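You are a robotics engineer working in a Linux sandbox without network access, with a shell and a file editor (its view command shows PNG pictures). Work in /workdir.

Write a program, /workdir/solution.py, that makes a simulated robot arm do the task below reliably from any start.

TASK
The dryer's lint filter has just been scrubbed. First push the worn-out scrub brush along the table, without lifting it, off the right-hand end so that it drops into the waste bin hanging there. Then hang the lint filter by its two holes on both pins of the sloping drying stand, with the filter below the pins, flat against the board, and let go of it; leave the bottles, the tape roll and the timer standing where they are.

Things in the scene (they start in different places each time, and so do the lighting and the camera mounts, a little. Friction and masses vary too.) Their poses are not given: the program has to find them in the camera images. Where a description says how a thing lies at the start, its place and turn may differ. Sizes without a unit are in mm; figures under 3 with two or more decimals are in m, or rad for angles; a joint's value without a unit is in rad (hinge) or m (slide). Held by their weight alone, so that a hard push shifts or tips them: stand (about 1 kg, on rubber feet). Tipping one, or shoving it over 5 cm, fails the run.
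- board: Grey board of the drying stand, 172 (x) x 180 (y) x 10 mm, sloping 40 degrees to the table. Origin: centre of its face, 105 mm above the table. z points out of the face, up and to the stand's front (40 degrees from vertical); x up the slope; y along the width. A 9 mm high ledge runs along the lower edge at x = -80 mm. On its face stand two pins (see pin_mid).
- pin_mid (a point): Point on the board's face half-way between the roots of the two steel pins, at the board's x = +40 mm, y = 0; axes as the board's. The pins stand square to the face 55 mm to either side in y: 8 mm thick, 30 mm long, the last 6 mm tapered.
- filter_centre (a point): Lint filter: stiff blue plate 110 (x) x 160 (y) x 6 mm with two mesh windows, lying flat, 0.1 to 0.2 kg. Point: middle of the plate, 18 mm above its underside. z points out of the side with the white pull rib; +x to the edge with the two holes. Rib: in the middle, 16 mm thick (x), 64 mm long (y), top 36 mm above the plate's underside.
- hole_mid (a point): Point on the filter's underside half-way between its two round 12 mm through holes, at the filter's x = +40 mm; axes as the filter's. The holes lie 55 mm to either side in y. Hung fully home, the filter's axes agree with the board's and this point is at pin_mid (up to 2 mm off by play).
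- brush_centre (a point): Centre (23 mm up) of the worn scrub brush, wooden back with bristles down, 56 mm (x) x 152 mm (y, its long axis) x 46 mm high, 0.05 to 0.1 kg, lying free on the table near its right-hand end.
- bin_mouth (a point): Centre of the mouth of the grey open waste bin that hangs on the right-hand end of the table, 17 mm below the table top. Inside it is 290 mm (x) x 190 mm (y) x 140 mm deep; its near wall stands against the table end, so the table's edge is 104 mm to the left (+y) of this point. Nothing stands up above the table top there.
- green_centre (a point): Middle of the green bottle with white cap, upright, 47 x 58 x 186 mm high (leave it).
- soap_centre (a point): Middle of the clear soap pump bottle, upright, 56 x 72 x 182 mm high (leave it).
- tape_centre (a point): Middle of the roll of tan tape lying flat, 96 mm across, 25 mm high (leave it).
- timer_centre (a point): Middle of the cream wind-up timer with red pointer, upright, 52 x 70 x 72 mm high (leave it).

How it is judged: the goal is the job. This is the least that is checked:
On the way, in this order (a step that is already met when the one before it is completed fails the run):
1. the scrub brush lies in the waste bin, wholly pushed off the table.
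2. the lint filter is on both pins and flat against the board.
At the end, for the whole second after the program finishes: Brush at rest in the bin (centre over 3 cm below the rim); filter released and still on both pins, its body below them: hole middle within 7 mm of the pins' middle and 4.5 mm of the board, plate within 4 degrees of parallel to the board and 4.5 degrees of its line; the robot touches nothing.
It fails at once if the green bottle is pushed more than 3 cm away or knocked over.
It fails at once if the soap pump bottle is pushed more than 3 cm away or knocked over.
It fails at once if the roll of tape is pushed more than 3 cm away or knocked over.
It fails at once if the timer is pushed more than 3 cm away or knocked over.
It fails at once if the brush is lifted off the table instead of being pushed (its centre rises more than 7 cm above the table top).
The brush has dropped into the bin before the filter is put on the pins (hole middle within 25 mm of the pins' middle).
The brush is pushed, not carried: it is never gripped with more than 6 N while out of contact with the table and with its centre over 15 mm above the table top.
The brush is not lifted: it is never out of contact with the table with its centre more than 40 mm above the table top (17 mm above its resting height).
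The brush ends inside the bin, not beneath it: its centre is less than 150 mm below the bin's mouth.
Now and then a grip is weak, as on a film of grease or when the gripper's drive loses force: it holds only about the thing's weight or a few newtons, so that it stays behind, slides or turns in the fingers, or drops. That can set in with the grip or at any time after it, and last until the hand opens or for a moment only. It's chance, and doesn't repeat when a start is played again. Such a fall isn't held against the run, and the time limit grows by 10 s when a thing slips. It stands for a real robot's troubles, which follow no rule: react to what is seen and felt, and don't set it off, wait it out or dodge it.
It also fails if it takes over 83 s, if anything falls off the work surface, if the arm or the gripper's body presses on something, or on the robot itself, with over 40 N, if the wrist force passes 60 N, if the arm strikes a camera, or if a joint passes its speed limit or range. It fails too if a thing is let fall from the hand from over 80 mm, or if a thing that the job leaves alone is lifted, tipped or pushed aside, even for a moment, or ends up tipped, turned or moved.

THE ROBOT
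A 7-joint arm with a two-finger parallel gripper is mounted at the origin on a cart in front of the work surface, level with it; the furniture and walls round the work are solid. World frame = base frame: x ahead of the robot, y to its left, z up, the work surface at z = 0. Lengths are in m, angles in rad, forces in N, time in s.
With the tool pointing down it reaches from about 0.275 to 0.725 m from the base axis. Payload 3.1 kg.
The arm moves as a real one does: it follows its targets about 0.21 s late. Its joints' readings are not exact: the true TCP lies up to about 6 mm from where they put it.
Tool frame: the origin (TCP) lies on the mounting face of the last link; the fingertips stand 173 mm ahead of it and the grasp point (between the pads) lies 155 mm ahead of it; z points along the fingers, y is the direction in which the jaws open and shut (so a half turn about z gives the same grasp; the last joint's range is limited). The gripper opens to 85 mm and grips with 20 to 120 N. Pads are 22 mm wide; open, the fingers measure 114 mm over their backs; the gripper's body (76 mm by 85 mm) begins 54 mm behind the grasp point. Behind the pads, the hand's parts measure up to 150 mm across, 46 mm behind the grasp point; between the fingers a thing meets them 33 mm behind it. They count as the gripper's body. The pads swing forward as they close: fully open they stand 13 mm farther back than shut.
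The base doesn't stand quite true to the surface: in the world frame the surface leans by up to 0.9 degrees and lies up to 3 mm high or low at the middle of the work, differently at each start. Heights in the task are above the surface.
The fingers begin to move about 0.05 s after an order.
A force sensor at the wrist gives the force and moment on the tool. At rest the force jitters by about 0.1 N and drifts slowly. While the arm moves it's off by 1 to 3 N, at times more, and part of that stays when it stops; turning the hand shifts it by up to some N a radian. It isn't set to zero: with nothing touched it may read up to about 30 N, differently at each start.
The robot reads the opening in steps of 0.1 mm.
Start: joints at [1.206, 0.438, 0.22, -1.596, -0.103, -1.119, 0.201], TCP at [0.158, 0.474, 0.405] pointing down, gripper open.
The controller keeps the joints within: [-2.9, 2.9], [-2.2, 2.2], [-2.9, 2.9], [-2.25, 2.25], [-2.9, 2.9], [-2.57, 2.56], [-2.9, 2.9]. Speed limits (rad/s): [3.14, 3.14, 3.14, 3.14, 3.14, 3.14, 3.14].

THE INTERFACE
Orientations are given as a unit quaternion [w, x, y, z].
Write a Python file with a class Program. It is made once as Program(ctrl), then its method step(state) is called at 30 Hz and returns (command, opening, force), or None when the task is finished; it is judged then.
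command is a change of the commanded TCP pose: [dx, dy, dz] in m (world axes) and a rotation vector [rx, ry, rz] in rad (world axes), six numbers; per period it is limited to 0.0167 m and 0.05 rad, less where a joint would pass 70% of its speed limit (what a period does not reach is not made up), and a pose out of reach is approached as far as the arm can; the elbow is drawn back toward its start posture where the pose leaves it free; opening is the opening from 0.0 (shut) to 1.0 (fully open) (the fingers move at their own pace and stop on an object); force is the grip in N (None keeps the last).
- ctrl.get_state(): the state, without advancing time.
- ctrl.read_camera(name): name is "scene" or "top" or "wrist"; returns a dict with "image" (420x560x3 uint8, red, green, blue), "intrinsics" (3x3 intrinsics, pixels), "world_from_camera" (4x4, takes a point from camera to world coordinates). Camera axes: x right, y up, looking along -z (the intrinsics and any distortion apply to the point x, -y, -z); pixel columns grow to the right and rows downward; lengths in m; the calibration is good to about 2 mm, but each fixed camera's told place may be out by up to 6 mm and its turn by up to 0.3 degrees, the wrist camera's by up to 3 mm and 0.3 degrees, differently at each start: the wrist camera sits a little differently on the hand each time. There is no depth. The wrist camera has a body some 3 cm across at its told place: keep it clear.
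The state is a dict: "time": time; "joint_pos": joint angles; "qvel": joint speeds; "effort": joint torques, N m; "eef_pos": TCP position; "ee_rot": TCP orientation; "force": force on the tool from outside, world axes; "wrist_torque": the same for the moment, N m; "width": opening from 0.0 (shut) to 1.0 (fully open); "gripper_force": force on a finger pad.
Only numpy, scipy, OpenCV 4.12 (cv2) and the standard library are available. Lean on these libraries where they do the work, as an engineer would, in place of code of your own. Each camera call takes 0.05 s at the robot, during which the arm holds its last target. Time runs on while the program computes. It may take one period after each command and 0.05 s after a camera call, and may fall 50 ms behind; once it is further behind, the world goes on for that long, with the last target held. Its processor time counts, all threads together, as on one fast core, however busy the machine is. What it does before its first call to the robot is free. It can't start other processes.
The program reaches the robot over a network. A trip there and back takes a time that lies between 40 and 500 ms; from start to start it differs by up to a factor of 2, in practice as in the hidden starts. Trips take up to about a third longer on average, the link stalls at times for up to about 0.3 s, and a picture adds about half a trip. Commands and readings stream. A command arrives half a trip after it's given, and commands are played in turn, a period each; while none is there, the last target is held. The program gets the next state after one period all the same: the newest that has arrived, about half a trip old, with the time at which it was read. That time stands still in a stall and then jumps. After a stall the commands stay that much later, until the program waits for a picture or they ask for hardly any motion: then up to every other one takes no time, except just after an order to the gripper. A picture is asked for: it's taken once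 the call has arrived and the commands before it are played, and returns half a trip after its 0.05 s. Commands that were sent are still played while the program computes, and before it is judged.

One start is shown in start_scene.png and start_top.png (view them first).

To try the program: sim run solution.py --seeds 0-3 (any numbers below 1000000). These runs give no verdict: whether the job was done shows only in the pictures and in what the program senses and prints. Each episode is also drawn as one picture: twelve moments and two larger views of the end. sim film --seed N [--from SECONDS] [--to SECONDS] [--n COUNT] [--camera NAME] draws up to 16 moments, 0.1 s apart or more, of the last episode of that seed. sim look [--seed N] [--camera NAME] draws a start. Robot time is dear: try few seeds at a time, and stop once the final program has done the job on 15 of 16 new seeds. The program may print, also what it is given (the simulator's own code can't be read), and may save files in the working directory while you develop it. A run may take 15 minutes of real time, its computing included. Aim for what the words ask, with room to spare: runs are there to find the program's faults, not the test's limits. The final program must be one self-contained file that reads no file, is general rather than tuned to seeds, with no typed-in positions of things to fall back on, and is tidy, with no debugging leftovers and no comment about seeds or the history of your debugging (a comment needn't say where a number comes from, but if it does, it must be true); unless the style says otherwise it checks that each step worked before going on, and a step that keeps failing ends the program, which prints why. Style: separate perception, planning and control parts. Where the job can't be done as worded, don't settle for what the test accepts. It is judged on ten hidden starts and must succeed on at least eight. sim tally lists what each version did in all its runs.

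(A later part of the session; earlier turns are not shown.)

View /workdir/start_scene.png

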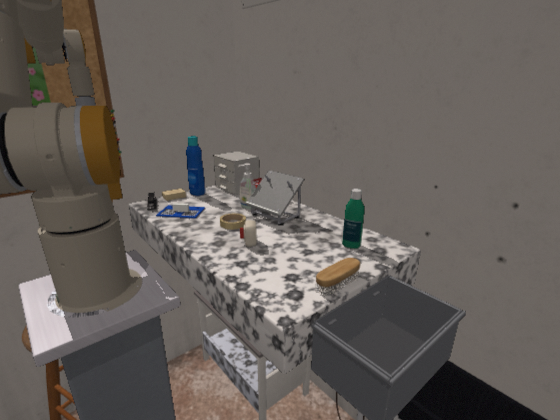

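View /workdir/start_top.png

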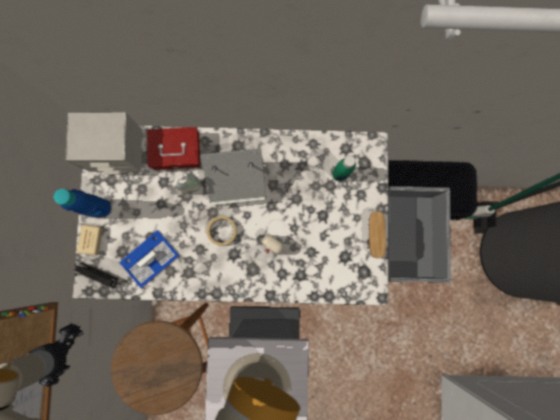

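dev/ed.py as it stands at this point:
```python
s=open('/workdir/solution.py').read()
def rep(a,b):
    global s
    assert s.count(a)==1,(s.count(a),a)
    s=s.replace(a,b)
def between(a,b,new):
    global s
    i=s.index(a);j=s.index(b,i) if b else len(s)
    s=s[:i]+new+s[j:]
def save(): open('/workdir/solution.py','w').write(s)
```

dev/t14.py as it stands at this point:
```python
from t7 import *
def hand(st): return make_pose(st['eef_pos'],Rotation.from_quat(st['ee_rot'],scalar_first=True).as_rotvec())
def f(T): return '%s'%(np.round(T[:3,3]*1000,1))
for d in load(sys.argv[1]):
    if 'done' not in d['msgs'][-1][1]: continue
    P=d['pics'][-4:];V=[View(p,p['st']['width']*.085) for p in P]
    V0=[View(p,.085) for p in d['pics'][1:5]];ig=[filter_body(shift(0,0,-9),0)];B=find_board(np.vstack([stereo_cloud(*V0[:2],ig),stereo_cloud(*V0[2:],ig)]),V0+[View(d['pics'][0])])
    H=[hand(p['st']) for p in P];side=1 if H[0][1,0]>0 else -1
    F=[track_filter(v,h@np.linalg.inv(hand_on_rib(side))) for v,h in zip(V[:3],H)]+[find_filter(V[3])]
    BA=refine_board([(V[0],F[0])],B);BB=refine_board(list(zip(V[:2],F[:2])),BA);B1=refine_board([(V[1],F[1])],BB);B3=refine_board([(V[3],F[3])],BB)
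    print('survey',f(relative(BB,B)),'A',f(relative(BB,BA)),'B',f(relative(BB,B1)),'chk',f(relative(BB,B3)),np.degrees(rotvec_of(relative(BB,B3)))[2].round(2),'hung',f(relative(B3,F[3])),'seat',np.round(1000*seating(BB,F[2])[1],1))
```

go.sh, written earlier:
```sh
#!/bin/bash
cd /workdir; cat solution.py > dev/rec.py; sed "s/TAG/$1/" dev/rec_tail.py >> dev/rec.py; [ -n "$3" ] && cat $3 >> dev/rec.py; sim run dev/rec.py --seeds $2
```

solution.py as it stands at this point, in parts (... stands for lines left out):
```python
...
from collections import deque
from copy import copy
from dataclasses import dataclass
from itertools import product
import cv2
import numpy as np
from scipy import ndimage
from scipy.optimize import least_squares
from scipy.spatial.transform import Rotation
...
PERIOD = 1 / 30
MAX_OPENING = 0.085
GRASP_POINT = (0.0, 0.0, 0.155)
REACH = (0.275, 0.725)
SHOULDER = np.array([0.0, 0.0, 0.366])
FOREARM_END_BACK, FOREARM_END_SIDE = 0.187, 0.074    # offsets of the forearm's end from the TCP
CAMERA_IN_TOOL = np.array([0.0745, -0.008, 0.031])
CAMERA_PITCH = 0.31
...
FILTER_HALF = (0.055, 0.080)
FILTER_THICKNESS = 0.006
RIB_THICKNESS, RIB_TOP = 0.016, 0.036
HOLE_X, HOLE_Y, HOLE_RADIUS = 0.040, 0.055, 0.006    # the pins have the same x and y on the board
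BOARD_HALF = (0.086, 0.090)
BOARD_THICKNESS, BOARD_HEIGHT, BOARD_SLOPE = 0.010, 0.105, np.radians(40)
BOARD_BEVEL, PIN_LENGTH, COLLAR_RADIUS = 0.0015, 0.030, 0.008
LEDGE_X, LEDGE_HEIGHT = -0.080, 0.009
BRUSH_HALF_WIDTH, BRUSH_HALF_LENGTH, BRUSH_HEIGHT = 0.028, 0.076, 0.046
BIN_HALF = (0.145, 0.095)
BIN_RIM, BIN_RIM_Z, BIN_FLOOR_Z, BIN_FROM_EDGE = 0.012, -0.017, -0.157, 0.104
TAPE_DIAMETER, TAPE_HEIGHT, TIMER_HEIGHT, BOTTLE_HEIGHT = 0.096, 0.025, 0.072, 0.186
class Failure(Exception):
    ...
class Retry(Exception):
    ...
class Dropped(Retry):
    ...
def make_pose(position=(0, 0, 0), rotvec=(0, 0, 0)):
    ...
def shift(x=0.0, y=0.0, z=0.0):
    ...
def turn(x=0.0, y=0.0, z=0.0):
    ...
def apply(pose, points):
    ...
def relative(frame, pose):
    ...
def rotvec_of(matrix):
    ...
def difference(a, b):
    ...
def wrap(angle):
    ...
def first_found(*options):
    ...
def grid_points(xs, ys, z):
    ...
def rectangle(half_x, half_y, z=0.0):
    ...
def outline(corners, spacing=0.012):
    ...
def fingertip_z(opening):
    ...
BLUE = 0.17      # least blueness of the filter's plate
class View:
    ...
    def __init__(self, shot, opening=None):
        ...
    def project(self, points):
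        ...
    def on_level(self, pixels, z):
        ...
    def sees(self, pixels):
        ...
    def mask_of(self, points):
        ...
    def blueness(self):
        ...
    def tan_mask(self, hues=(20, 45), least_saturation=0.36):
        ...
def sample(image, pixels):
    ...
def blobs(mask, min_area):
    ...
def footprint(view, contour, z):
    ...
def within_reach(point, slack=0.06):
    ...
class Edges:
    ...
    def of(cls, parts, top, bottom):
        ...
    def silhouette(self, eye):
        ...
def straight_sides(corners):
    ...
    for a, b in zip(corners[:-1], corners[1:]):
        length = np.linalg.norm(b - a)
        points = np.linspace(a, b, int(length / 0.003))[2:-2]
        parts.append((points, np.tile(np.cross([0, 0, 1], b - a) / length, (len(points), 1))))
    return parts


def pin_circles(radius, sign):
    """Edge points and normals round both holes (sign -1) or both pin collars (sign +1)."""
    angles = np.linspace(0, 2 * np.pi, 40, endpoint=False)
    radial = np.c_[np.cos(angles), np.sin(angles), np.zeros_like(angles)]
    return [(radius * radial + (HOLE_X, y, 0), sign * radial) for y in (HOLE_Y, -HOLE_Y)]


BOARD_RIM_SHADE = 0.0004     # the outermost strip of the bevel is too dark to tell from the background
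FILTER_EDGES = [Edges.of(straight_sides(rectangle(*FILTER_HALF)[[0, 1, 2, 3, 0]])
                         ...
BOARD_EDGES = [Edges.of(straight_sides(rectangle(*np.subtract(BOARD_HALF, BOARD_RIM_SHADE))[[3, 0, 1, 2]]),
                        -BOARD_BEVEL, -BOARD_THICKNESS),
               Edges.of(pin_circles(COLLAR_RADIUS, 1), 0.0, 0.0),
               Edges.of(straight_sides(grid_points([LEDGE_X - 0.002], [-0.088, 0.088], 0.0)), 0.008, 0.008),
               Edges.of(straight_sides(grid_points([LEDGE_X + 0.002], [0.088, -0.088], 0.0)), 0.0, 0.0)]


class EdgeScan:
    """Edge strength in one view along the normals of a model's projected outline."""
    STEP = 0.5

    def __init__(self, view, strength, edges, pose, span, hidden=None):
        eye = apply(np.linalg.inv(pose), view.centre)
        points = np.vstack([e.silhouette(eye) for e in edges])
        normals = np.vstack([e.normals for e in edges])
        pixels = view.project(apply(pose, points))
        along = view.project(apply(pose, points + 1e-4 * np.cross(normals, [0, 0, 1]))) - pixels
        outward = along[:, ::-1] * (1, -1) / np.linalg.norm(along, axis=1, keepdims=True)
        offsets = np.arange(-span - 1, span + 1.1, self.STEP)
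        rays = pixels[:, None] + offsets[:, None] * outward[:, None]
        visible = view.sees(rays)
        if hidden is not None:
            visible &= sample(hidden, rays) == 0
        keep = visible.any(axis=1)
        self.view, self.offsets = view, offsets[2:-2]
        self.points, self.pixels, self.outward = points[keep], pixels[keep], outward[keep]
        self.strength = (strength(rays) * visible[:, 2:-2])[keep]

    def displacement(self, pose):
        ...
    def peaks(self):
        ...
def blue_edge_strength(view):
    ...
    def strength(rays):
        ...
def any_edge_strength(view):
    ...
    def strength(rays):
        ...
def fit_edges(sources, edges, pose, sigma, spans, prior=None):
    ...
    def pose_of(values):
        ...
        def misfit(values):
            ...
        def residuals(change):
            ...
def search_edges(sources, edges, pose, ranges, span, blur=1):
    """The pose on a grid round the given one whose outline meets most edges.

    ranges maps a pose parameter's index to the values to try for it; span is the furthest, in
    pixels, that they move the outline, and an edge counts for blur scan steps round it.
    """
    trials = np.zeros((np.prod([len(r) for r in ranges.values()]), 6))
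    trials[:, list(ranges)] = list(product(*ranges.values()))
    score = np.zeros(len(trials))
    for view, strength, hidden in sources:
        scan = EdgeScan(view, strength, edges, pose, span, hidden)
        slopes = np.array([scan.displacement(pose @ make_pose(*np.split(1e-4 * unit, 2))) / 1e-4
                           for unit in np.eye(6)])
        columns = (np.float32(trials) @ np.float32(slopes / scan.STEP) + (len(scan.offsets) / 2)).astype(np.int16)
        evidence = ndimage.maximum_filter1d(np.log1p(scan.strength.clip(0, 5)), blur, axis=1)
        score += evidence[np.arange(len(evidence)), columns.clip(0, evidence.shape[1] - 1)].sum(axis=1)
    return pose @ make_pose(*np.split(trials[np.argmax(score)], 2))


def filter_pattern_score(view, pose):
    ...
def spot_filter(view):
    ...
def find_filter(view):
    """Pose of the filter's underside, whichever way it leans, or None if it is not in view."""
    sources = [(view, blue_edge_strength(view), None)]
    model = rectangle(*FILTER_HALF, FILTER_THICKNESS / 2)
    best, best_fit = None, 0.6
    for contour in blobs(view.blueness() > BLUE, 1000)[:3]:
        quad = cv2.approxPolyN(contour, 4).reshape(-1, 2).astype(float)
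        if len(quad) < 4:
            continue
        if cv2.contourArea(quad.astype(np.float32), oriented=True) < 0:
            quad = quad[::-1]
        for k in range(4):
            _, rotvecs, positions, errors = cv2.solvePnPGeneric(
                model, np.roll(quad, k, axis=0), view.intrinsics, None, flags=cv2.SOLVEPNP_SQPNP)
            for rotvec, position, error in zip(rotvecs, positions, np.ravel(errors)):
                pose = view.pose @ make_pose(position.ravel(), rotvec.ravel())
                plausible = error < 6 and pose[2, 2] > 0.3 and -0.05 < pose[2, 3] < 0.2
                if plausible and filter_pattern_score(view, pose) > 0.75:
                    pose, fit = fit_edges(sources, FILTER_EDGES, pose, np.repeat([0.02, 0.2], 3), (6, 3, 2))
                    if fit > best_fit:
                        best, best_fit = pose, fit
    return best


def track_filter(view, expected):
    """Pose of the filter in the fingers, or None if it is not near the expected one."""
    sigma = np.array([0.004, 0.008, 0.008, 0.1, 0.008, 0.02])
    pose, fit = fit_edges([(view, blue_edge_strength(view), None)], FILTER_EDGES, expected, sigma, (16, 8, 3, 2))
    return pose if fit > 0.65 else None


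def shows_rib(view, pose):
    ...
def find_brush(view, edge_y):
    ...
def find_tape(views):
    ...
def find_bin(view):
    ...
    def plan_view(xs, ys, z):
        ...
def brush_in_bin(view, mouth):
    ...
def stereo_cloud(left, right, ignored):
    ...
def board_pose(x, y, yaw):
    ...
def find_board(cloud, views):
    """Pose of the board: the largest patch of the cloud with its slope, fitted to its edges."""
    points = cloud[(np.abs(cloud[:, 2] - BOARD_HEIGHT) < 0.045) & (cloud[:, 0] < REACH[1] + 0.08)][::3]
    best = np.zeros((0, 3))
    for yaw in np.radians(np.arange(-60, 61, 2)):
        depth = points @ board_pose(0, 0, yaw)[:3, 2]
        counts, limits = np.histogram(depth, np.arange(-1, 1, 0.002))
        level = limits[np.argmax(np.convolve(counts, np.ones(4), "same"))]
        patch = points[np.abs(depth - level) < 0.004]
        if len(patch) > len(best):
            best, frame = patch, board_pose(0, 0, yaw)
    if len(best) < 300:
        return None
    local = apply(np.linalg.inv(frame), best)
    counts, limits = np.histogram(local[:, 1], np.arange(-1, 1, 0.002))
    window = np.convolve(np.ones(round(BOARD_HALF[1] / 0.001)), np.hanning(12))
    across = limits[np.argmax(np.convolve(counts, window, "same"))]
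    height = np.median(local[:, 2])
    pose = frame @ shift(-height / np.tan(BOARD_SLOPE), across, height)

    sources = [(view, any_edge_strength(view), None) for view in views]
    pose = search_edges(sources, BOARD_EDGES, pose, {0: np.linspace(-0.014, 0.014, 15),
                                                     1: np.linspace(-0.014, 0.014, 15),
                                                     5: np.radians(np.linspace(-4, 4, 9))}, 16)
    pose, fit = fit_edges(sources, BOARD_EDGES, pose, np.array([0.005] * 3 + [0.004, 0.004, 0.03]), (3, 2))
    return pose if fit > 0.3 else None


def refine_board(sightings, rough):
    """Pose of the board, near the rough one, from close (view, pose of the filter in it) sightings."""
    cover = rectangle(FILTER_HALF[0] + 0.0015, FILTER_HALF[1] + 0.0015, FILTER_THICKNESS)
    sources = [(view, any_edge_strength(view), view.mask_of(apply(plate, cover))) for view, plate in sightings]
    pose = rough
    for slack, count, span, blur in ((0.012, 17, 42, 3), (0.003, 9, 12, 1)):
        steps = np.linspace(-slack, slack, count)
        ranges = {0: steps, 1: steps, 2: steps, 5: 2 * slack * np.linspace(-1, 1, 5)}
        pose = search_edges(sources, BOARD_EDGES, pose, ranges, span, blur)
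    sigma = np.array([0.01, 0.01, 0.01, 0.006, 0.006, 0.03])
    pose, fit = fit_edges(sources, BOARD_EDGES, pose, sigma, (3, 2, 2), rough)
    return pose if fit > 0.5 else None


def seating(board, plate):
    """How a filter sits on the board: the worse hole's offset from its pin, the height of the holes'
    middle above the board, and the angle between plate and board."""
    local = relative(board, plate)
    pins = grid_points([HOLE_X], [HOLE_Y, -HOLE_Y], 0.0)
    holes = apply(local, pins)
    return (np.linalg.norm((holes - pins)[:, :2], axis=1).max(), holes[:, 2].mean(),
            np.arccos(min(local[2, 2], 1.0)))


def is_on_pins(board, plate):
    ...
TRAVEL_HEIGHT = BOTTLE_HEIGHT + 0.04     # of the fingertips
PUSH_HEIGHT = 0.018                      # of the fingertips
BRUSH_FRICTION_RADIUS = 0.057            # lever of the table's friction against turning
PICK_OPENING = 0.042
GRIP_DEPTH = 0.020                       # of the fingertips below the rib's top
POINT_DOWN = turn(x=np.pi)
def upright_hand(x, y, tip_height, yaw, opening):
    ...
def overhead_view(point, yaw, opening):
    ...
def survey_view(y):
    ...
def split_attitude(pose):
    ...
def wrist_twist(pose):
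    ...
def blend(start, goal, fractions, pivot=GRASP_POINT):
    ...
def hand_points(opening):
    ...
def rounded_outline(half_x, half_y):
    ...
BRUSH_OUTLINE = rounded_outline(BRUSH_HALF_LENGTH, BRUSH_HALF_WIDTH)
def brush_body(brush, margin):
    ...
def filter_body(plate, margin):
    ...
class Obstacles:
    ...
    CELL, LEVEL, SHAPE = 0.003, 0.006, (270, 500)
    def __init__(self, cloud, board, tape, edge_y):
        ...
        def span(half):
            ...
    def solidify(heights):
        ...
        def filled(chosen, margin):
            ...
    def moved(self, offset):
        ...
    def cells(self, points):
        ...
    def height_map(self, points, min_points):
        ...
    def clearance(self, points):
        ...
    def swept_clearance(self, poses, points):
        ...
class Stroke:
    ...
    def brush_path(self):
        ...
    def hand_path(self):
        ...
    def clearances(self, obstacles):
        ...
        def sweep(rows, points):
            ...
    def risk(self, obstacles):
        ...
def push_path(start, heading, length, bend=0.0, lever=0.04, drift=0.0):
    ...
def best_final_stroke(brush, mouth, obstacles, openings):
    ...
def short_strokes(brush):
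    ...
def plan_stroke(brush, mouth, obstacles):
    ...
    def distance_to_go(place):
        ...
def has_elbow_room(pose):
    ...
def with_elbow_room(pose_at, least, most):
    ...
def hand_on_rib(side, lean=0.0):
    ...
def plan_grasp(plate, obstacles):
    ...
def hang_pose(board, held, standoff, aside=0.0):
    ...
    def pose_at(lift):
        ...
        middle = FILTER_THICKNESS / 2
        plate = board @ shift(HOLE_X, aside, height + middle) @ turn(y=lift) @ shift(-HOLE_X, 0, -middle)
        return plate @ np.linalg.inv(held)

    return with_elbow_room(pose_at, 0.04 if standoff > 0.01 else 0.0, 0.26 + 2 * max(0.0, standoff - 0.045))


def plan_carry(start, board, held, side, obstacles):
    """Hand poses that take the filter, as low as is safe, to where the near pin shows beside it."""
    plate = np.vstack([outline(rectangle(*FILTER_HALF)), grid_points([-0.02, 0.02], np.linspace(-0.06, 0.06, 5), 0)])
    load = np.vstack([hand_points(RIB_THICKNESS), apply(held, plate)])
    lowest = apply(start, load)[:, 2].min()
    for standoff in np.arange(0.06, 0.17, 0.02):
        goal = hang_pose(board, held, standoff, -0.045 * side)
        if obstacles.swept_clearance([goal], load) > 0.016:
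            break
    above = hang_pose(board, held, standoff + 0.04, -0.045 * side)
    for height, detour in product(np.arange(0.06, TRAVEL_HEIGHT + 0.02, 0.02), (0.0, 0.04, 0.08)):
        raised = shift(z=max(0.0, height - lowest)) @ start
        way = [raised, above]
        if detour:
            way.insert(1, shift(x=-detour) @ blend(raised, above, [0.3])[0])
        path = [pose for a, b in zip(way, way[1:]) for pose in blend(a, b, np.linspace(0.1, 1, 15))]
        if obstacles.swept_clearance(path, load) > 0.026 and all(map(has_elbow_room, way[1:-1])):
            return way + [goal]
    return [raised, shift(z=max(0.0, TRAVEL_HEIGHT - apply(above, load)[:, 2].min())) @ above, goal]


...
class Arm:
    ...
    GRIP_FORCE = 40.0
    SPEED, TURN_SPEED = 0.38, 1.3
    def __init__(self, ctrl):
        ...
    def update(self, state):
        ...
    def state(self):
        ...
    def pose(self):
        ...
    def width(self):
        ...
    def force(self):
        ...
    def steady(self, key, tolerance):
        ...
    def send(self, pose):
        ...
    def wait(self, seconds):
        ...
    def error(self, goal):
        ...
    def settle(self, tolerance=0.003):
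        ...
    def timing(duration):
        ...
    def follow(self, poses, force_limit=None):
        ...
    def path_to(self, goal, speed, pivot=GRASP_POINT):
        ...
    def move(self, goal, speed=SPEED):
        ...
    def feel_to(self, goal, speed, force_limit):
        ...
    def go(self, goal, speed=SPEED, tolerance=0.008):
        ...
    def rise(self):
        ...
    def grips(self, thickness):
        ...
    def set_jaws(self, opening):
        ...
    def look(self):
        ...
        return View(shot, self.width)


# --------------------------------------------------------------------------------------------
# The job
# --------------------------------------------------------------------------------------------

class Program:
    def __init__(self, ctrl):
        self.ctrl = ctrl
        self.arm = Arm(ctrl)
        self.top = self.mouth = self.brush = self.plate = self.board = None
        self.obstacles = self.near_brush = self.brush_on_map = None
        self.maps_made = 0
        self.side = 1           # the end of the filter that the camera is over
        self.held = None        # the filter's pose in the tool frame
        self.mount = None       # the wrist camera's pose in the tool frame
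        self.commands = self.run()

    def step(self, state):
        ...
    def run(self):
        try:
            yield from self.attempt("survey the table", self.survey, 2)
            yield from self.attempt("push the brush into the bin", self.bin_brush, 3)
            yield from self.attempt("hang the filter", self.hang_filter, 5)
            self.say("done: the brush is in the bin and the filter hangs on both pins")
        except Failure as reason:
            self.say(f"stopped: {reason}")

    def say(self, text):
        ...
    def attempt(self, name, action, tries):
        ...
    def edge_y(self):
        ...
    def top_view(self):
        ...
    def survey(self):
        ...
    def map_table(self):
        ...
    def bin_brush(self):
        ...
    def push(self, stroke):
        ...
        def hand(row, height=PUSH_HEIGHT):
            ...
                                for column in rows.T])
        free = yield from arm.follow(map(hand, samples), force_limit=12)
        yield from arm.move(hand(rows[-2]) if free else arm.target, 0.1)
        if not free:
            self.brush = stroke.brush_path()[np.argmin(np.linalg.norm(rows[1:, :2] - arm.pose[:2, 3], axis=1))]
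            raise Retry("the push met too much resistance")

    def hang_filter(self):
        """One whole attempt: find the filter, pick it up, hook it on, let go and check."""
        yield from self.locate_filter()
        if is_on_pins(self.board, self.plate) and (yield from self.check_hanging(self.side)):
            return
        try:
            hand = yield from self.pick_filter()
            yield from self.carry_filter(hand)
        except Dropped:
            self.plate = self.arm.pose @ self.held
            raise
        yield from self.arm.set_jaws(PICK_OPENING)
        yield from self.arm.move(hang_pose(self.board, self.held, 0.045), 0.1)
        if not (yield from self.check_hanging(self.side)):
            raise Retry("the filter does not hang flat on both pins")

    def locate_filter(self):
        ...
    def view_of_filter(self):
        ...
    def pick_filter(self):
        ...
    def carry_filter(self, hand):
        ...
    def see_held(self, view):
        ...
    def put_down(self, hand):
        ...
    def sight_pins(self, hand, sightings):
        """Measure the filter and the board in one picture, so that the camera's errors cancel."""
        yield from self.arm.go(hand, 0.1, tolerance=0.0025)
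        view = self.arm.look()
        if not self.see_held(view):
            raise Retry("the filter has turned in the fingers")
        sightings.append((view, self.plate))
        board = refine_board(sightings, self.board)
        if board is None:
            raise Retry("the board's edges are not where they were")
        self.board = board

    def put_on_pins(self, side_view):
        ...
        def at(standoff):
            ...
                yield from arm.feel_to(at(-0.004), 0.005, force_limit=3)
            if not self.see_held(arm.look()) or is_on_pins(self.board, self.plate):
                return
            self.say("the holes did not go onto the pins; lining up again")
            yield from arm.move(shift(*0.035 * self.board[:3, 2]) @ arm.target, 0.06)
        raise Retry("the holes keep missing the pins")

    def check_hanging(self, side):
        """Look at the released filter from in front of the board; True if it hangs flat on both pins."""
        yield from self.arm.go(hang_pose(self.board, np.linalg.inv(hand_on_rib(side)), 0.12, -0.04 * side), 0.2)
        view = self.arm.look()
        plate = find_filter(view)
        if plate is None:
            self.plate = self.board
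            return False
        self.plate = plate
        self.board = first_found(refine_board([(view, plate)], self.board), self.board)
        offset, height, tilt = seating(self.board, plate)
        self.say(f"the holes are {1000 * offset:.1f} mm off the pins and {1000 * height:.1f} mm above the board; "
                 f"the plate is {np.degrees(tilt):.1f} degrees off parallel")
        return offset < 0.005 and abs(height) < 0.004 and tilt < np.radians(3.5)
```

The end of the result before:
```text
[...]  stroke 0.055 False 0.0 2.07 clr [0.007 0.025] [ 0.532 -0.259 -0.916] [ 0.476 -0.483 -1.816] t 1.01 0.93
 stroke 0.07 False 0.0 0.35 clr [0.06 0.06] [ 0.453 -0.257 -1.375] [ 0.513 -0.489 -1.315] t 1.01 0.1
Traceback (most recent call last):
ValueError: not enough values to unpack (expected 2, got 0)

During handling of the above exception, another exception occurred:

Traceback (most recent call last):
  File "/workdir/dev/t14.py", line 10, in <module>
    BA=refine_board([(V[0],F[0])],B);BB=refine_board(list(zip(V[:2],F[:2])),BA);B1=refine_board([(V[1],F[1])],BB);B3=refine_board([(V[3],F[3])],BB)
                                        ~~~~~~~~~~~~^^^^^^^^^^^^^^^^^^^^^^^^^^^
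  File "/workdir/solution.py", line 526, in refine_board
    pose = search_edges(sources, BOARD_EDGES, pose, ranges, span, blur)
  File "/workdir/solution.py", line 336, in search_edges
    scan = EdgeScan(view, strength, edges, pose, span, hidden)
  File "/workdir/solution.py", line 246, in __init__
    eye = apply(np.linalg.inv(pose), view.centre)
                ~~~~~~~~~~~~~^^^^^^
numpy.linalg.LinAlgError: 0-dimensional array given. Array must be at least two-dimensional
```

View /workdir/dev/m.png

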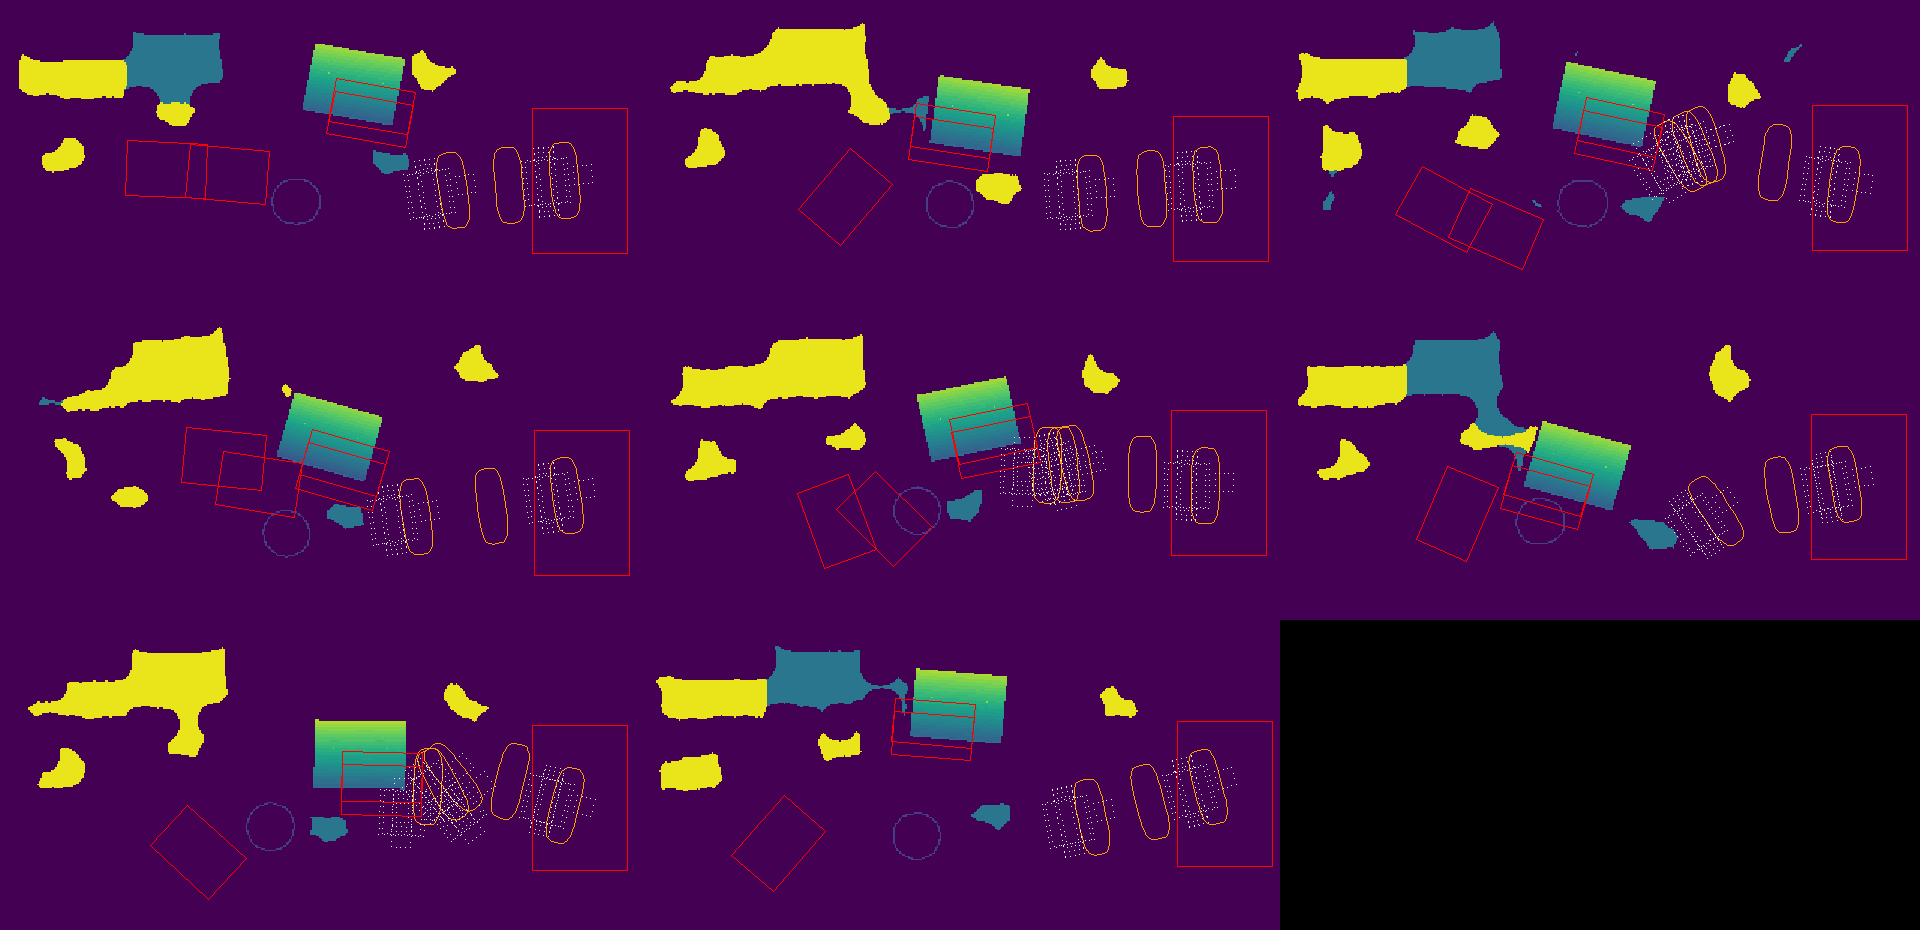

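```bash
cd /workdir/dev; python3 - <<'E'
from ed import *
between('def pin_circles','class EdgeScan','''def pin_circles(radius):
    """Edge points and normals round both holes or both pin collars."""
    angles = np.linspace(0, 2 * np.pi, 40, endpoint=False)
    radial = np.c_[np.cos(angles), np.sin(angles), np.zeros_like(angles)]
    return [(radius * radial + (HOLE_X, y, 0), -radial) for y in (HOLE_Y, -HOLE_Y)]


def ledge_line(x):
    return straight_sides(grid_points([x], [-0.088, 0.088], 0.0))


FILTER_EDGES = [Edges.of(straight_sides(rectangle(*FILTER_HALF)[[0, 1, 2, 3, 0]]) + pin_circles(HOLE_RADIUS),
                         FILTER_THICKNESS, 0.0)]
# The bevel's outermost 0.4 mm are too dark to tell from the background.
BOARD_FACE_EDGES = [Edges.of(straight_sides(rectangle(*np.subtract(BOARD_HALF, 0.0004))[[3, 0, 1, 2]]),
                             -BOARD_BEVEL, -BOARD_THICKNESS),
                    Edges.of(pin_circles(COLLAR_RADIUS) + ledge_line(LEDGE_X + 0.002), 0.0, 0.0)]
BOARD_EDGES = BOARD_FACE_EDGES + [Edges.of(ledge_line(LEDGE_X - 0.002), 0.008, 0.008)]


''')
rep('''        self.strength = (strength(rays) * visible[:, 2:-2])[keep]
''','''        self.visible = visible[keep, 2:-2]
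        self.strength = strength(rays)[keep] * self.visible

    def face_evidence(self):
        """How much each place looks like the end of a smooth face; neutral where it is out of sight."""
        edge = np.log1p(self.strength.clip(0, 4))
        inside = ndimage.shift(ndimage.uniform_filter1d(edge, 11, axis=1), (0, 11), order=0, mode="nearest")
        return np.where(self.visible, edge - inside, 0.3)
''')
rep('ndimage.maximum_filter1d(np.log1p(scan.strength.clip(0, 5)), blur, axis=1)','ndimage.maximum_filter1d(scan.face_evidence(), blur, axis=1)')
import ed; ed.s=ed.s.replace('search_edges(sources, BOARD_EDGES','search_edges(sources, BOARD_FACE_EDGES')
between('    pose = search_edges(sources, BOARD_FACE_EDGES, pose, {0','    pose, fit = fit_edges','''    steps = np.linspace(-0.014, 0.014, 15)
    pose = search_edges(sources, BOARD_FACE_EDGES, pose, {0: steps, 1: steps, 5: np.linspace(-0.07, 0.07, 9)}, 20)
''')
save()
E
sed -i 's/^    print(.survey.*/    print(*[f(relative(BB,x)) if x is not None else None for x in (B,BA,B1,B3)],"hung",f(relative(first_found(B3,BB),F[3])),"seat",np.round(1000*seating(BB,F[2])[1],1))/; s/F\[:2\])),BA)/F[:2])),first_found(BA,B))/' t14.py
export OMP_NUM_THREADS=1 OPENBLAS_NUM_THREADS=1; python3 t14.py 'r[12]_*' > o1 & python3 t14.py 'r[34]_*' >o2; wait; cat o1 o2
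```

```text
[1.8 3.3 5.2] [-0.1 -0.   0.4] [ 0.4 -0.6 -0.8] [-0.2 -0.1  0.4] hung [-1.7 -0.2 -1.1] seat -0.6
[-2.8  3.2  5.3] [-0.4 -0.6  1.3] [-1.2  0.1  2.1] [ 2.8  0.4 -2.7] hung [-1.9 -0.2 -0.5] seat -3.1
[1.1 6.2 2. ] [-3.6 -2.2  9.3] [ 0.2 -4.9 -0.4] [ 2.3  0.4 -2.5] hung [-2.  -0.5 -0. ] seat -2.3
[3.  0.8 3.7] [-0.1  0.2  0.6] [-0.1 -0.2 -0. ] [ 0.4  0.7 -0.7] hung [-2.3 -0.2  0. ] seat 1.9
[3.5 3.9 1.6] [ 0.9  0.6 -2.8] [-0.2  0.1 -0.2] [ 2.5  1.  -4.4] hung [-1.9  0.  -0.5] seat -4.6
[1.4 4.5 0.7] [ 0.5  0.4 -1.2] [ 0.1 -5.  -0.2] [-0.5  0.4  0.7] hung [-2.1  0.1  0.1] seat 1.6
[1.8 0.8 6.1] [-0.1 -0.4  0.4] [-4.4  1.  10.9] [ 1.5 -0.5 -0.9] hung [-1.8  0.   0.8] seat 0.3
[0.6 7.2 7. ] [-0.1 -0.3  0. ] [ 0.   0.1 -0.3] [ 0.9 -1.3 -0.5] hung [-1.3  0.7 -0.5] seat -0.7
[-2.7  1.7  5.4] [-0.1  0.1  0.1] [ 0.2 -0.1  0.1] [ 0.7 -0.2  0.5] hung [-2.1  0.2  0.3] seat 0.4
[-4.9  1.6  7.1] [ 1.4 -1.7 -6.6] [-2.7  1.1  9.5] [ 1.2 -0.6 -2.8] hung [-1.6  0.4  0.2] seat 14.7
[2.  5.7 5. ] [ 0.   0.  -0.7] [-3.6 -1.1 11.9] [-0.1 -0.5  1.1] hung [-2.2  0.2 -0.2] seat 0.6
[1.2 2.8 6.2] [-3.7 -0.8  9.3] None [ 0.8 -0.1 -0. ] hung [-1.8 -0.3 -0.2] seat -0.1
```

```bash
cd /workdir/dev; python3 - <<'E'
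from ed import *
rep('edge - inside, 0.3)','edge - inside, 0.5)')
between('def refine_board','def seating','''def refine_board(sightings, rough, slack):
    """Pose of the board, within slack of the rough one, from close (view, filter pose) sightings."""
    cover = rectangle(FILTER_HALF[0] + 0.0015, FILTER_HALF[1] + 0.0015, FILTER_THICKNESS)
    sources = [(view, any_edge_strength(view), None if plate is None else view.mask_of(apply(plate, cover)))
               for view, plate in sightings]
    pose = rough
    for size, count, blur in ((slack, 15, 3), (0.0015, 7, 1)):
        steps = np.linspace(-size, size, count)
        ranges = {0: steps, 1: steps, 2: steps, 5: 2.5 * size * np.linspace(-1, 1, 5)}
        pose = search_edges(sources, BOARD_FACE_EDGES, pose, ranges, 10 + 2800 * size, blur)
    sigma = np.array([slack, slack, slack / 2, 0.006, 0.006, 3 * slack])
    pose, fit = fit_edges(sources, BOARD_EDGES, pose, sigma, (3, 2, 2), rough)
    return pose if fit > 0.5 else None


''')
rep('''def plan_carry(''','''def board_view(board, side):
    """A hand pose from which the camera, on the given side, sees the whole board."""
    return hang_pose(board, np.linalg.inv(hand_on_rib(side)), 0.135, -0.04 * side)


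def plan_carry(''')
rep('''            yield from self.attempt("hang the filter"''','''            yield from self.attempt("measure the board", self.measure_board, 2)
            yield from self.attempt("hang the filter"''')
rep('''    def hang_filter(self):''','''    def measure_board(self):
        """Take a close look at the board while nothing hides it, with the hand turned as it will be."""
        self.board_side = plan_grasp(self.plate, self.obstacles)[0]
        self.arm.opening = PICK_OPENING
        yield from self.arm.go(board_view(self.board, self.board_side), tolerance=0.004)
        board = refine_board([(self.arm.look(), None)], self.board, WIDE_SLACK)
        if board is None:
            yield from self.map_table()
            raise Retry("the board's edges are not where the survey put them")
        self.board = board

    def hang_filter(self):''')
rep('''        board = refine_board(sightings, self.board)
''','''        # Turning the hand round reverses the camera's mounting error, and with it the board's.
        board = refine_board(sightings, self.board, CLOSE_SLACK) if self.side == self.board_side else None
        if board is None:
            board = refine_board(sightings, self.board, WIDE_SLACK)
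''')
rep('''        self.side = 1           # the end of the filter that the camera is over
''','''        self.side = 1           # the end of the filter that the camera is over
        self.board_side = 1     # the same for the last clear look at the board
''')
rep('''class Program:
''','''CLOSE_SLACK, WIDE_SLACK = 0.004, 0.013      # how far the board may be from a close or a distant look


class Program:
''')
rep('(yield from self.check_hanging(self.side)):\n            return','(yield from self.check_hanging()):\n            return')
rep('self.check_hanging(self.side)','self.check_hanging()');rep('def check_hanging(self, side)','def check_hanging(self)')
rep('hang_pose(self.board, np.linalg.inv(hand_on_rib(side)), 0.12, -0.04 * side), 0.2)','board_view(self.board, self.side), 0.2)')
rep('''        self.board = first_found(refine_board([(view, plate)], self.board), self.board)
''','''        board = refine_board([(view, plate)], self.board, WIDE_SLACK)
        if board is not None:
            self.board, self.board_side = board, self.side
''')
save()
E
python3 - <<'E'
s=open('t14.py').read()
i=s.index('    BA=');s=s[:i]+'''    B3=refine_board([(V[3],F[3])],B,.013);BA=refine_board([(V[0],F[0])],B3,.004);BB=refine_board(list(zip(V[:2],F[:2])),BA,.004);BW=refine_board(list(zip(V[:2],F[:2])),first_found(refine_board([(V[0],F[0])],B,.013),B),.013)
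    print(*[f(relative(BB,x)) if x is not None else None for x in (B,B3,BA,BW)],"hung",f(relative(B3,F[3])))
'''
open('t14.py','w').write(s)
E
export OMP_NUM_THREADS=1 OPENBLAS_NUM_THREADS=1; python3 t14.py 'r[12]_*' > o1 & python3 t14.py 'r[34]_*' >o2; wait; cat o1 o2; cd ..; (echo "MODES=['over']"; cat dev/inject.py) > dev/i1.py; dev/go.sh r5 17-19 dev/i1.py
```

```text
[1.8 3.4 4.9] [-0.3 -0.   0.1] [-0.1  0.   0.1] [-0.  0. -0.] hung [-1.6 -0.2 -1. ]
[-2.8  3.3  5.4] [ 2.6  0.3 -2.8] [ 0.5 -0.1 -0.9] [-0.1  0.   0. ] hung [-1.7 -0.2 -0.4]
[1.1 6.2 2. ] [ 2.2  0.4 -2.5] [-0.   0.  -0.1] [-0.1 -0.  -0. ] hung [-1.9 -0.5 -0. ]
[2.9 0.8 3.9] [ 0.1  0.7 -0.2] [-0.1  0.2  0.4] [-0.1  0.   0.2] hung [-2.1 -0.2 -0.1]
[3.4 3.9 1.8] [ 2.2  1.  -4.2] [ 0.9  0.6 -2.9] [-0.2  0.   0.3] hung [-1.7 -0.  -0.6]
[1.3 4.3 0.5] [-0.7 -0.2  0.4] [ 0.   0.  -0.2] [-0.1 -0.1 -0.2] hung [-2.   0.5  0.1]
[1.8 0.8 6. ] [ 1.3 -0.4 -0.9] [-0.  -0.4  0.2] [ 0.1 -0.  -0.2] hung [-1.6 -0.   0.7]
[0.6 7.3 7.1] [ 0.7 -1.2 -0.8] [-0.1 -0.4 -0.1] [-1.5 -0.1  3.2] hung [-1.   0.6 -0.1]
[-2.8  1.6  5.4] [ 0.6 -0.2  0.5] [-0.1  0.1  0.1] [-0.  -0.  -0.1] hung [-2.1  0.3  0.2]
[-5.4  1.6  7.9] [ 0.8 -0.4 -1.9] [ 0.  -0.4 -0.8] [-1.3  0.7  4. ] hung [-1.6  0.4  0.1]
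[2.1 5.6 4.5] [-0.  -0.7  0.6] [ 0.  -0.  -0.6] [ 0.1 -0.1 -0.5] hung [-2.2  0.3 -0.3]
[2.  3.1 3.3] [ 1.6  0.1 -3. ] [ 1.   0.4 -2.8] None hung [-1.7 -0.2 -0.1]
seed 17: ran (54.9 s, 1.03 s of it while the program computed)
  peaks (forces smoothed over 0.04 s; joint_speed as a share of its limit): {'wrist_N': 6.95, 'joint_speed': 0.61}
  printed:
    [ 27.8 s] the brush is in the bin
    mode over
    inject 45.0 [ 0.55013507 -0.070667    0.14210017]
    [ 45.7 s] hang the filter: the filter slid out of the fingers
    [ 53.3 s] the holes are 2.5 mm off the pins and -0.5 mm above the board; the plate is 0.5 degrees off parallel
    [ 53.3 s] done: the brush is in the bin and the filter hangs on both pins
    /workdir/data/r5_220627068.pkl
seed 18: ran (55.78 s, 0.97 s of it while the program computed)
  peaks (forces smoothed over 0.04 s; joint_speed as a share of its limit): {'wrist_N': 5.88, 'joint_speed': 0.66}
  printed:
    [ 29.2 s] the brush is in the bin
    mode over
    inject 46.1083 [ 0.56259172 -0.01419758  0.14608292]
    [ 54.2 s] the holes are 2.1 mm off the pins and -0.0 mm above the board; the plate is 0.2 degrees off parallel
    [ 54.2 s] done: the brush is in the bin and the filter hangs on both pins
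    /workdir/data/r5_220646895.pkl
seed 19: ran (49.12 s, 0.57 s of it while the program computed)
  peaks (forces smoothed over 0.04 s; joint_speed as a share of its limit): {'wrist_N': 22.64, 'joint_speed': 0.67}
  printed:
    [ 19.7 s] the brush is in the bin
    mode over
    inject 38.45 [0.59453018 0.04729828 0.13904442]
    [ 47.5 s] the holes are 1.9 mm off the pins and -0.2 mm above the board; the plate is 0.6 degrees off parallel
    [ 47.5 s] done: the brush is in the bin and the filter hangs on both pins
    /workdir/data/r5_220635590.pkl
seed 17 drawn, picture: /workdir/pics/film_42_17.png
seed 18 drawn, picture: /workdir/pics/film_42_18.png
seed 19 drawn, picture: /workdir/pics/film_42_19.png
3 run
```

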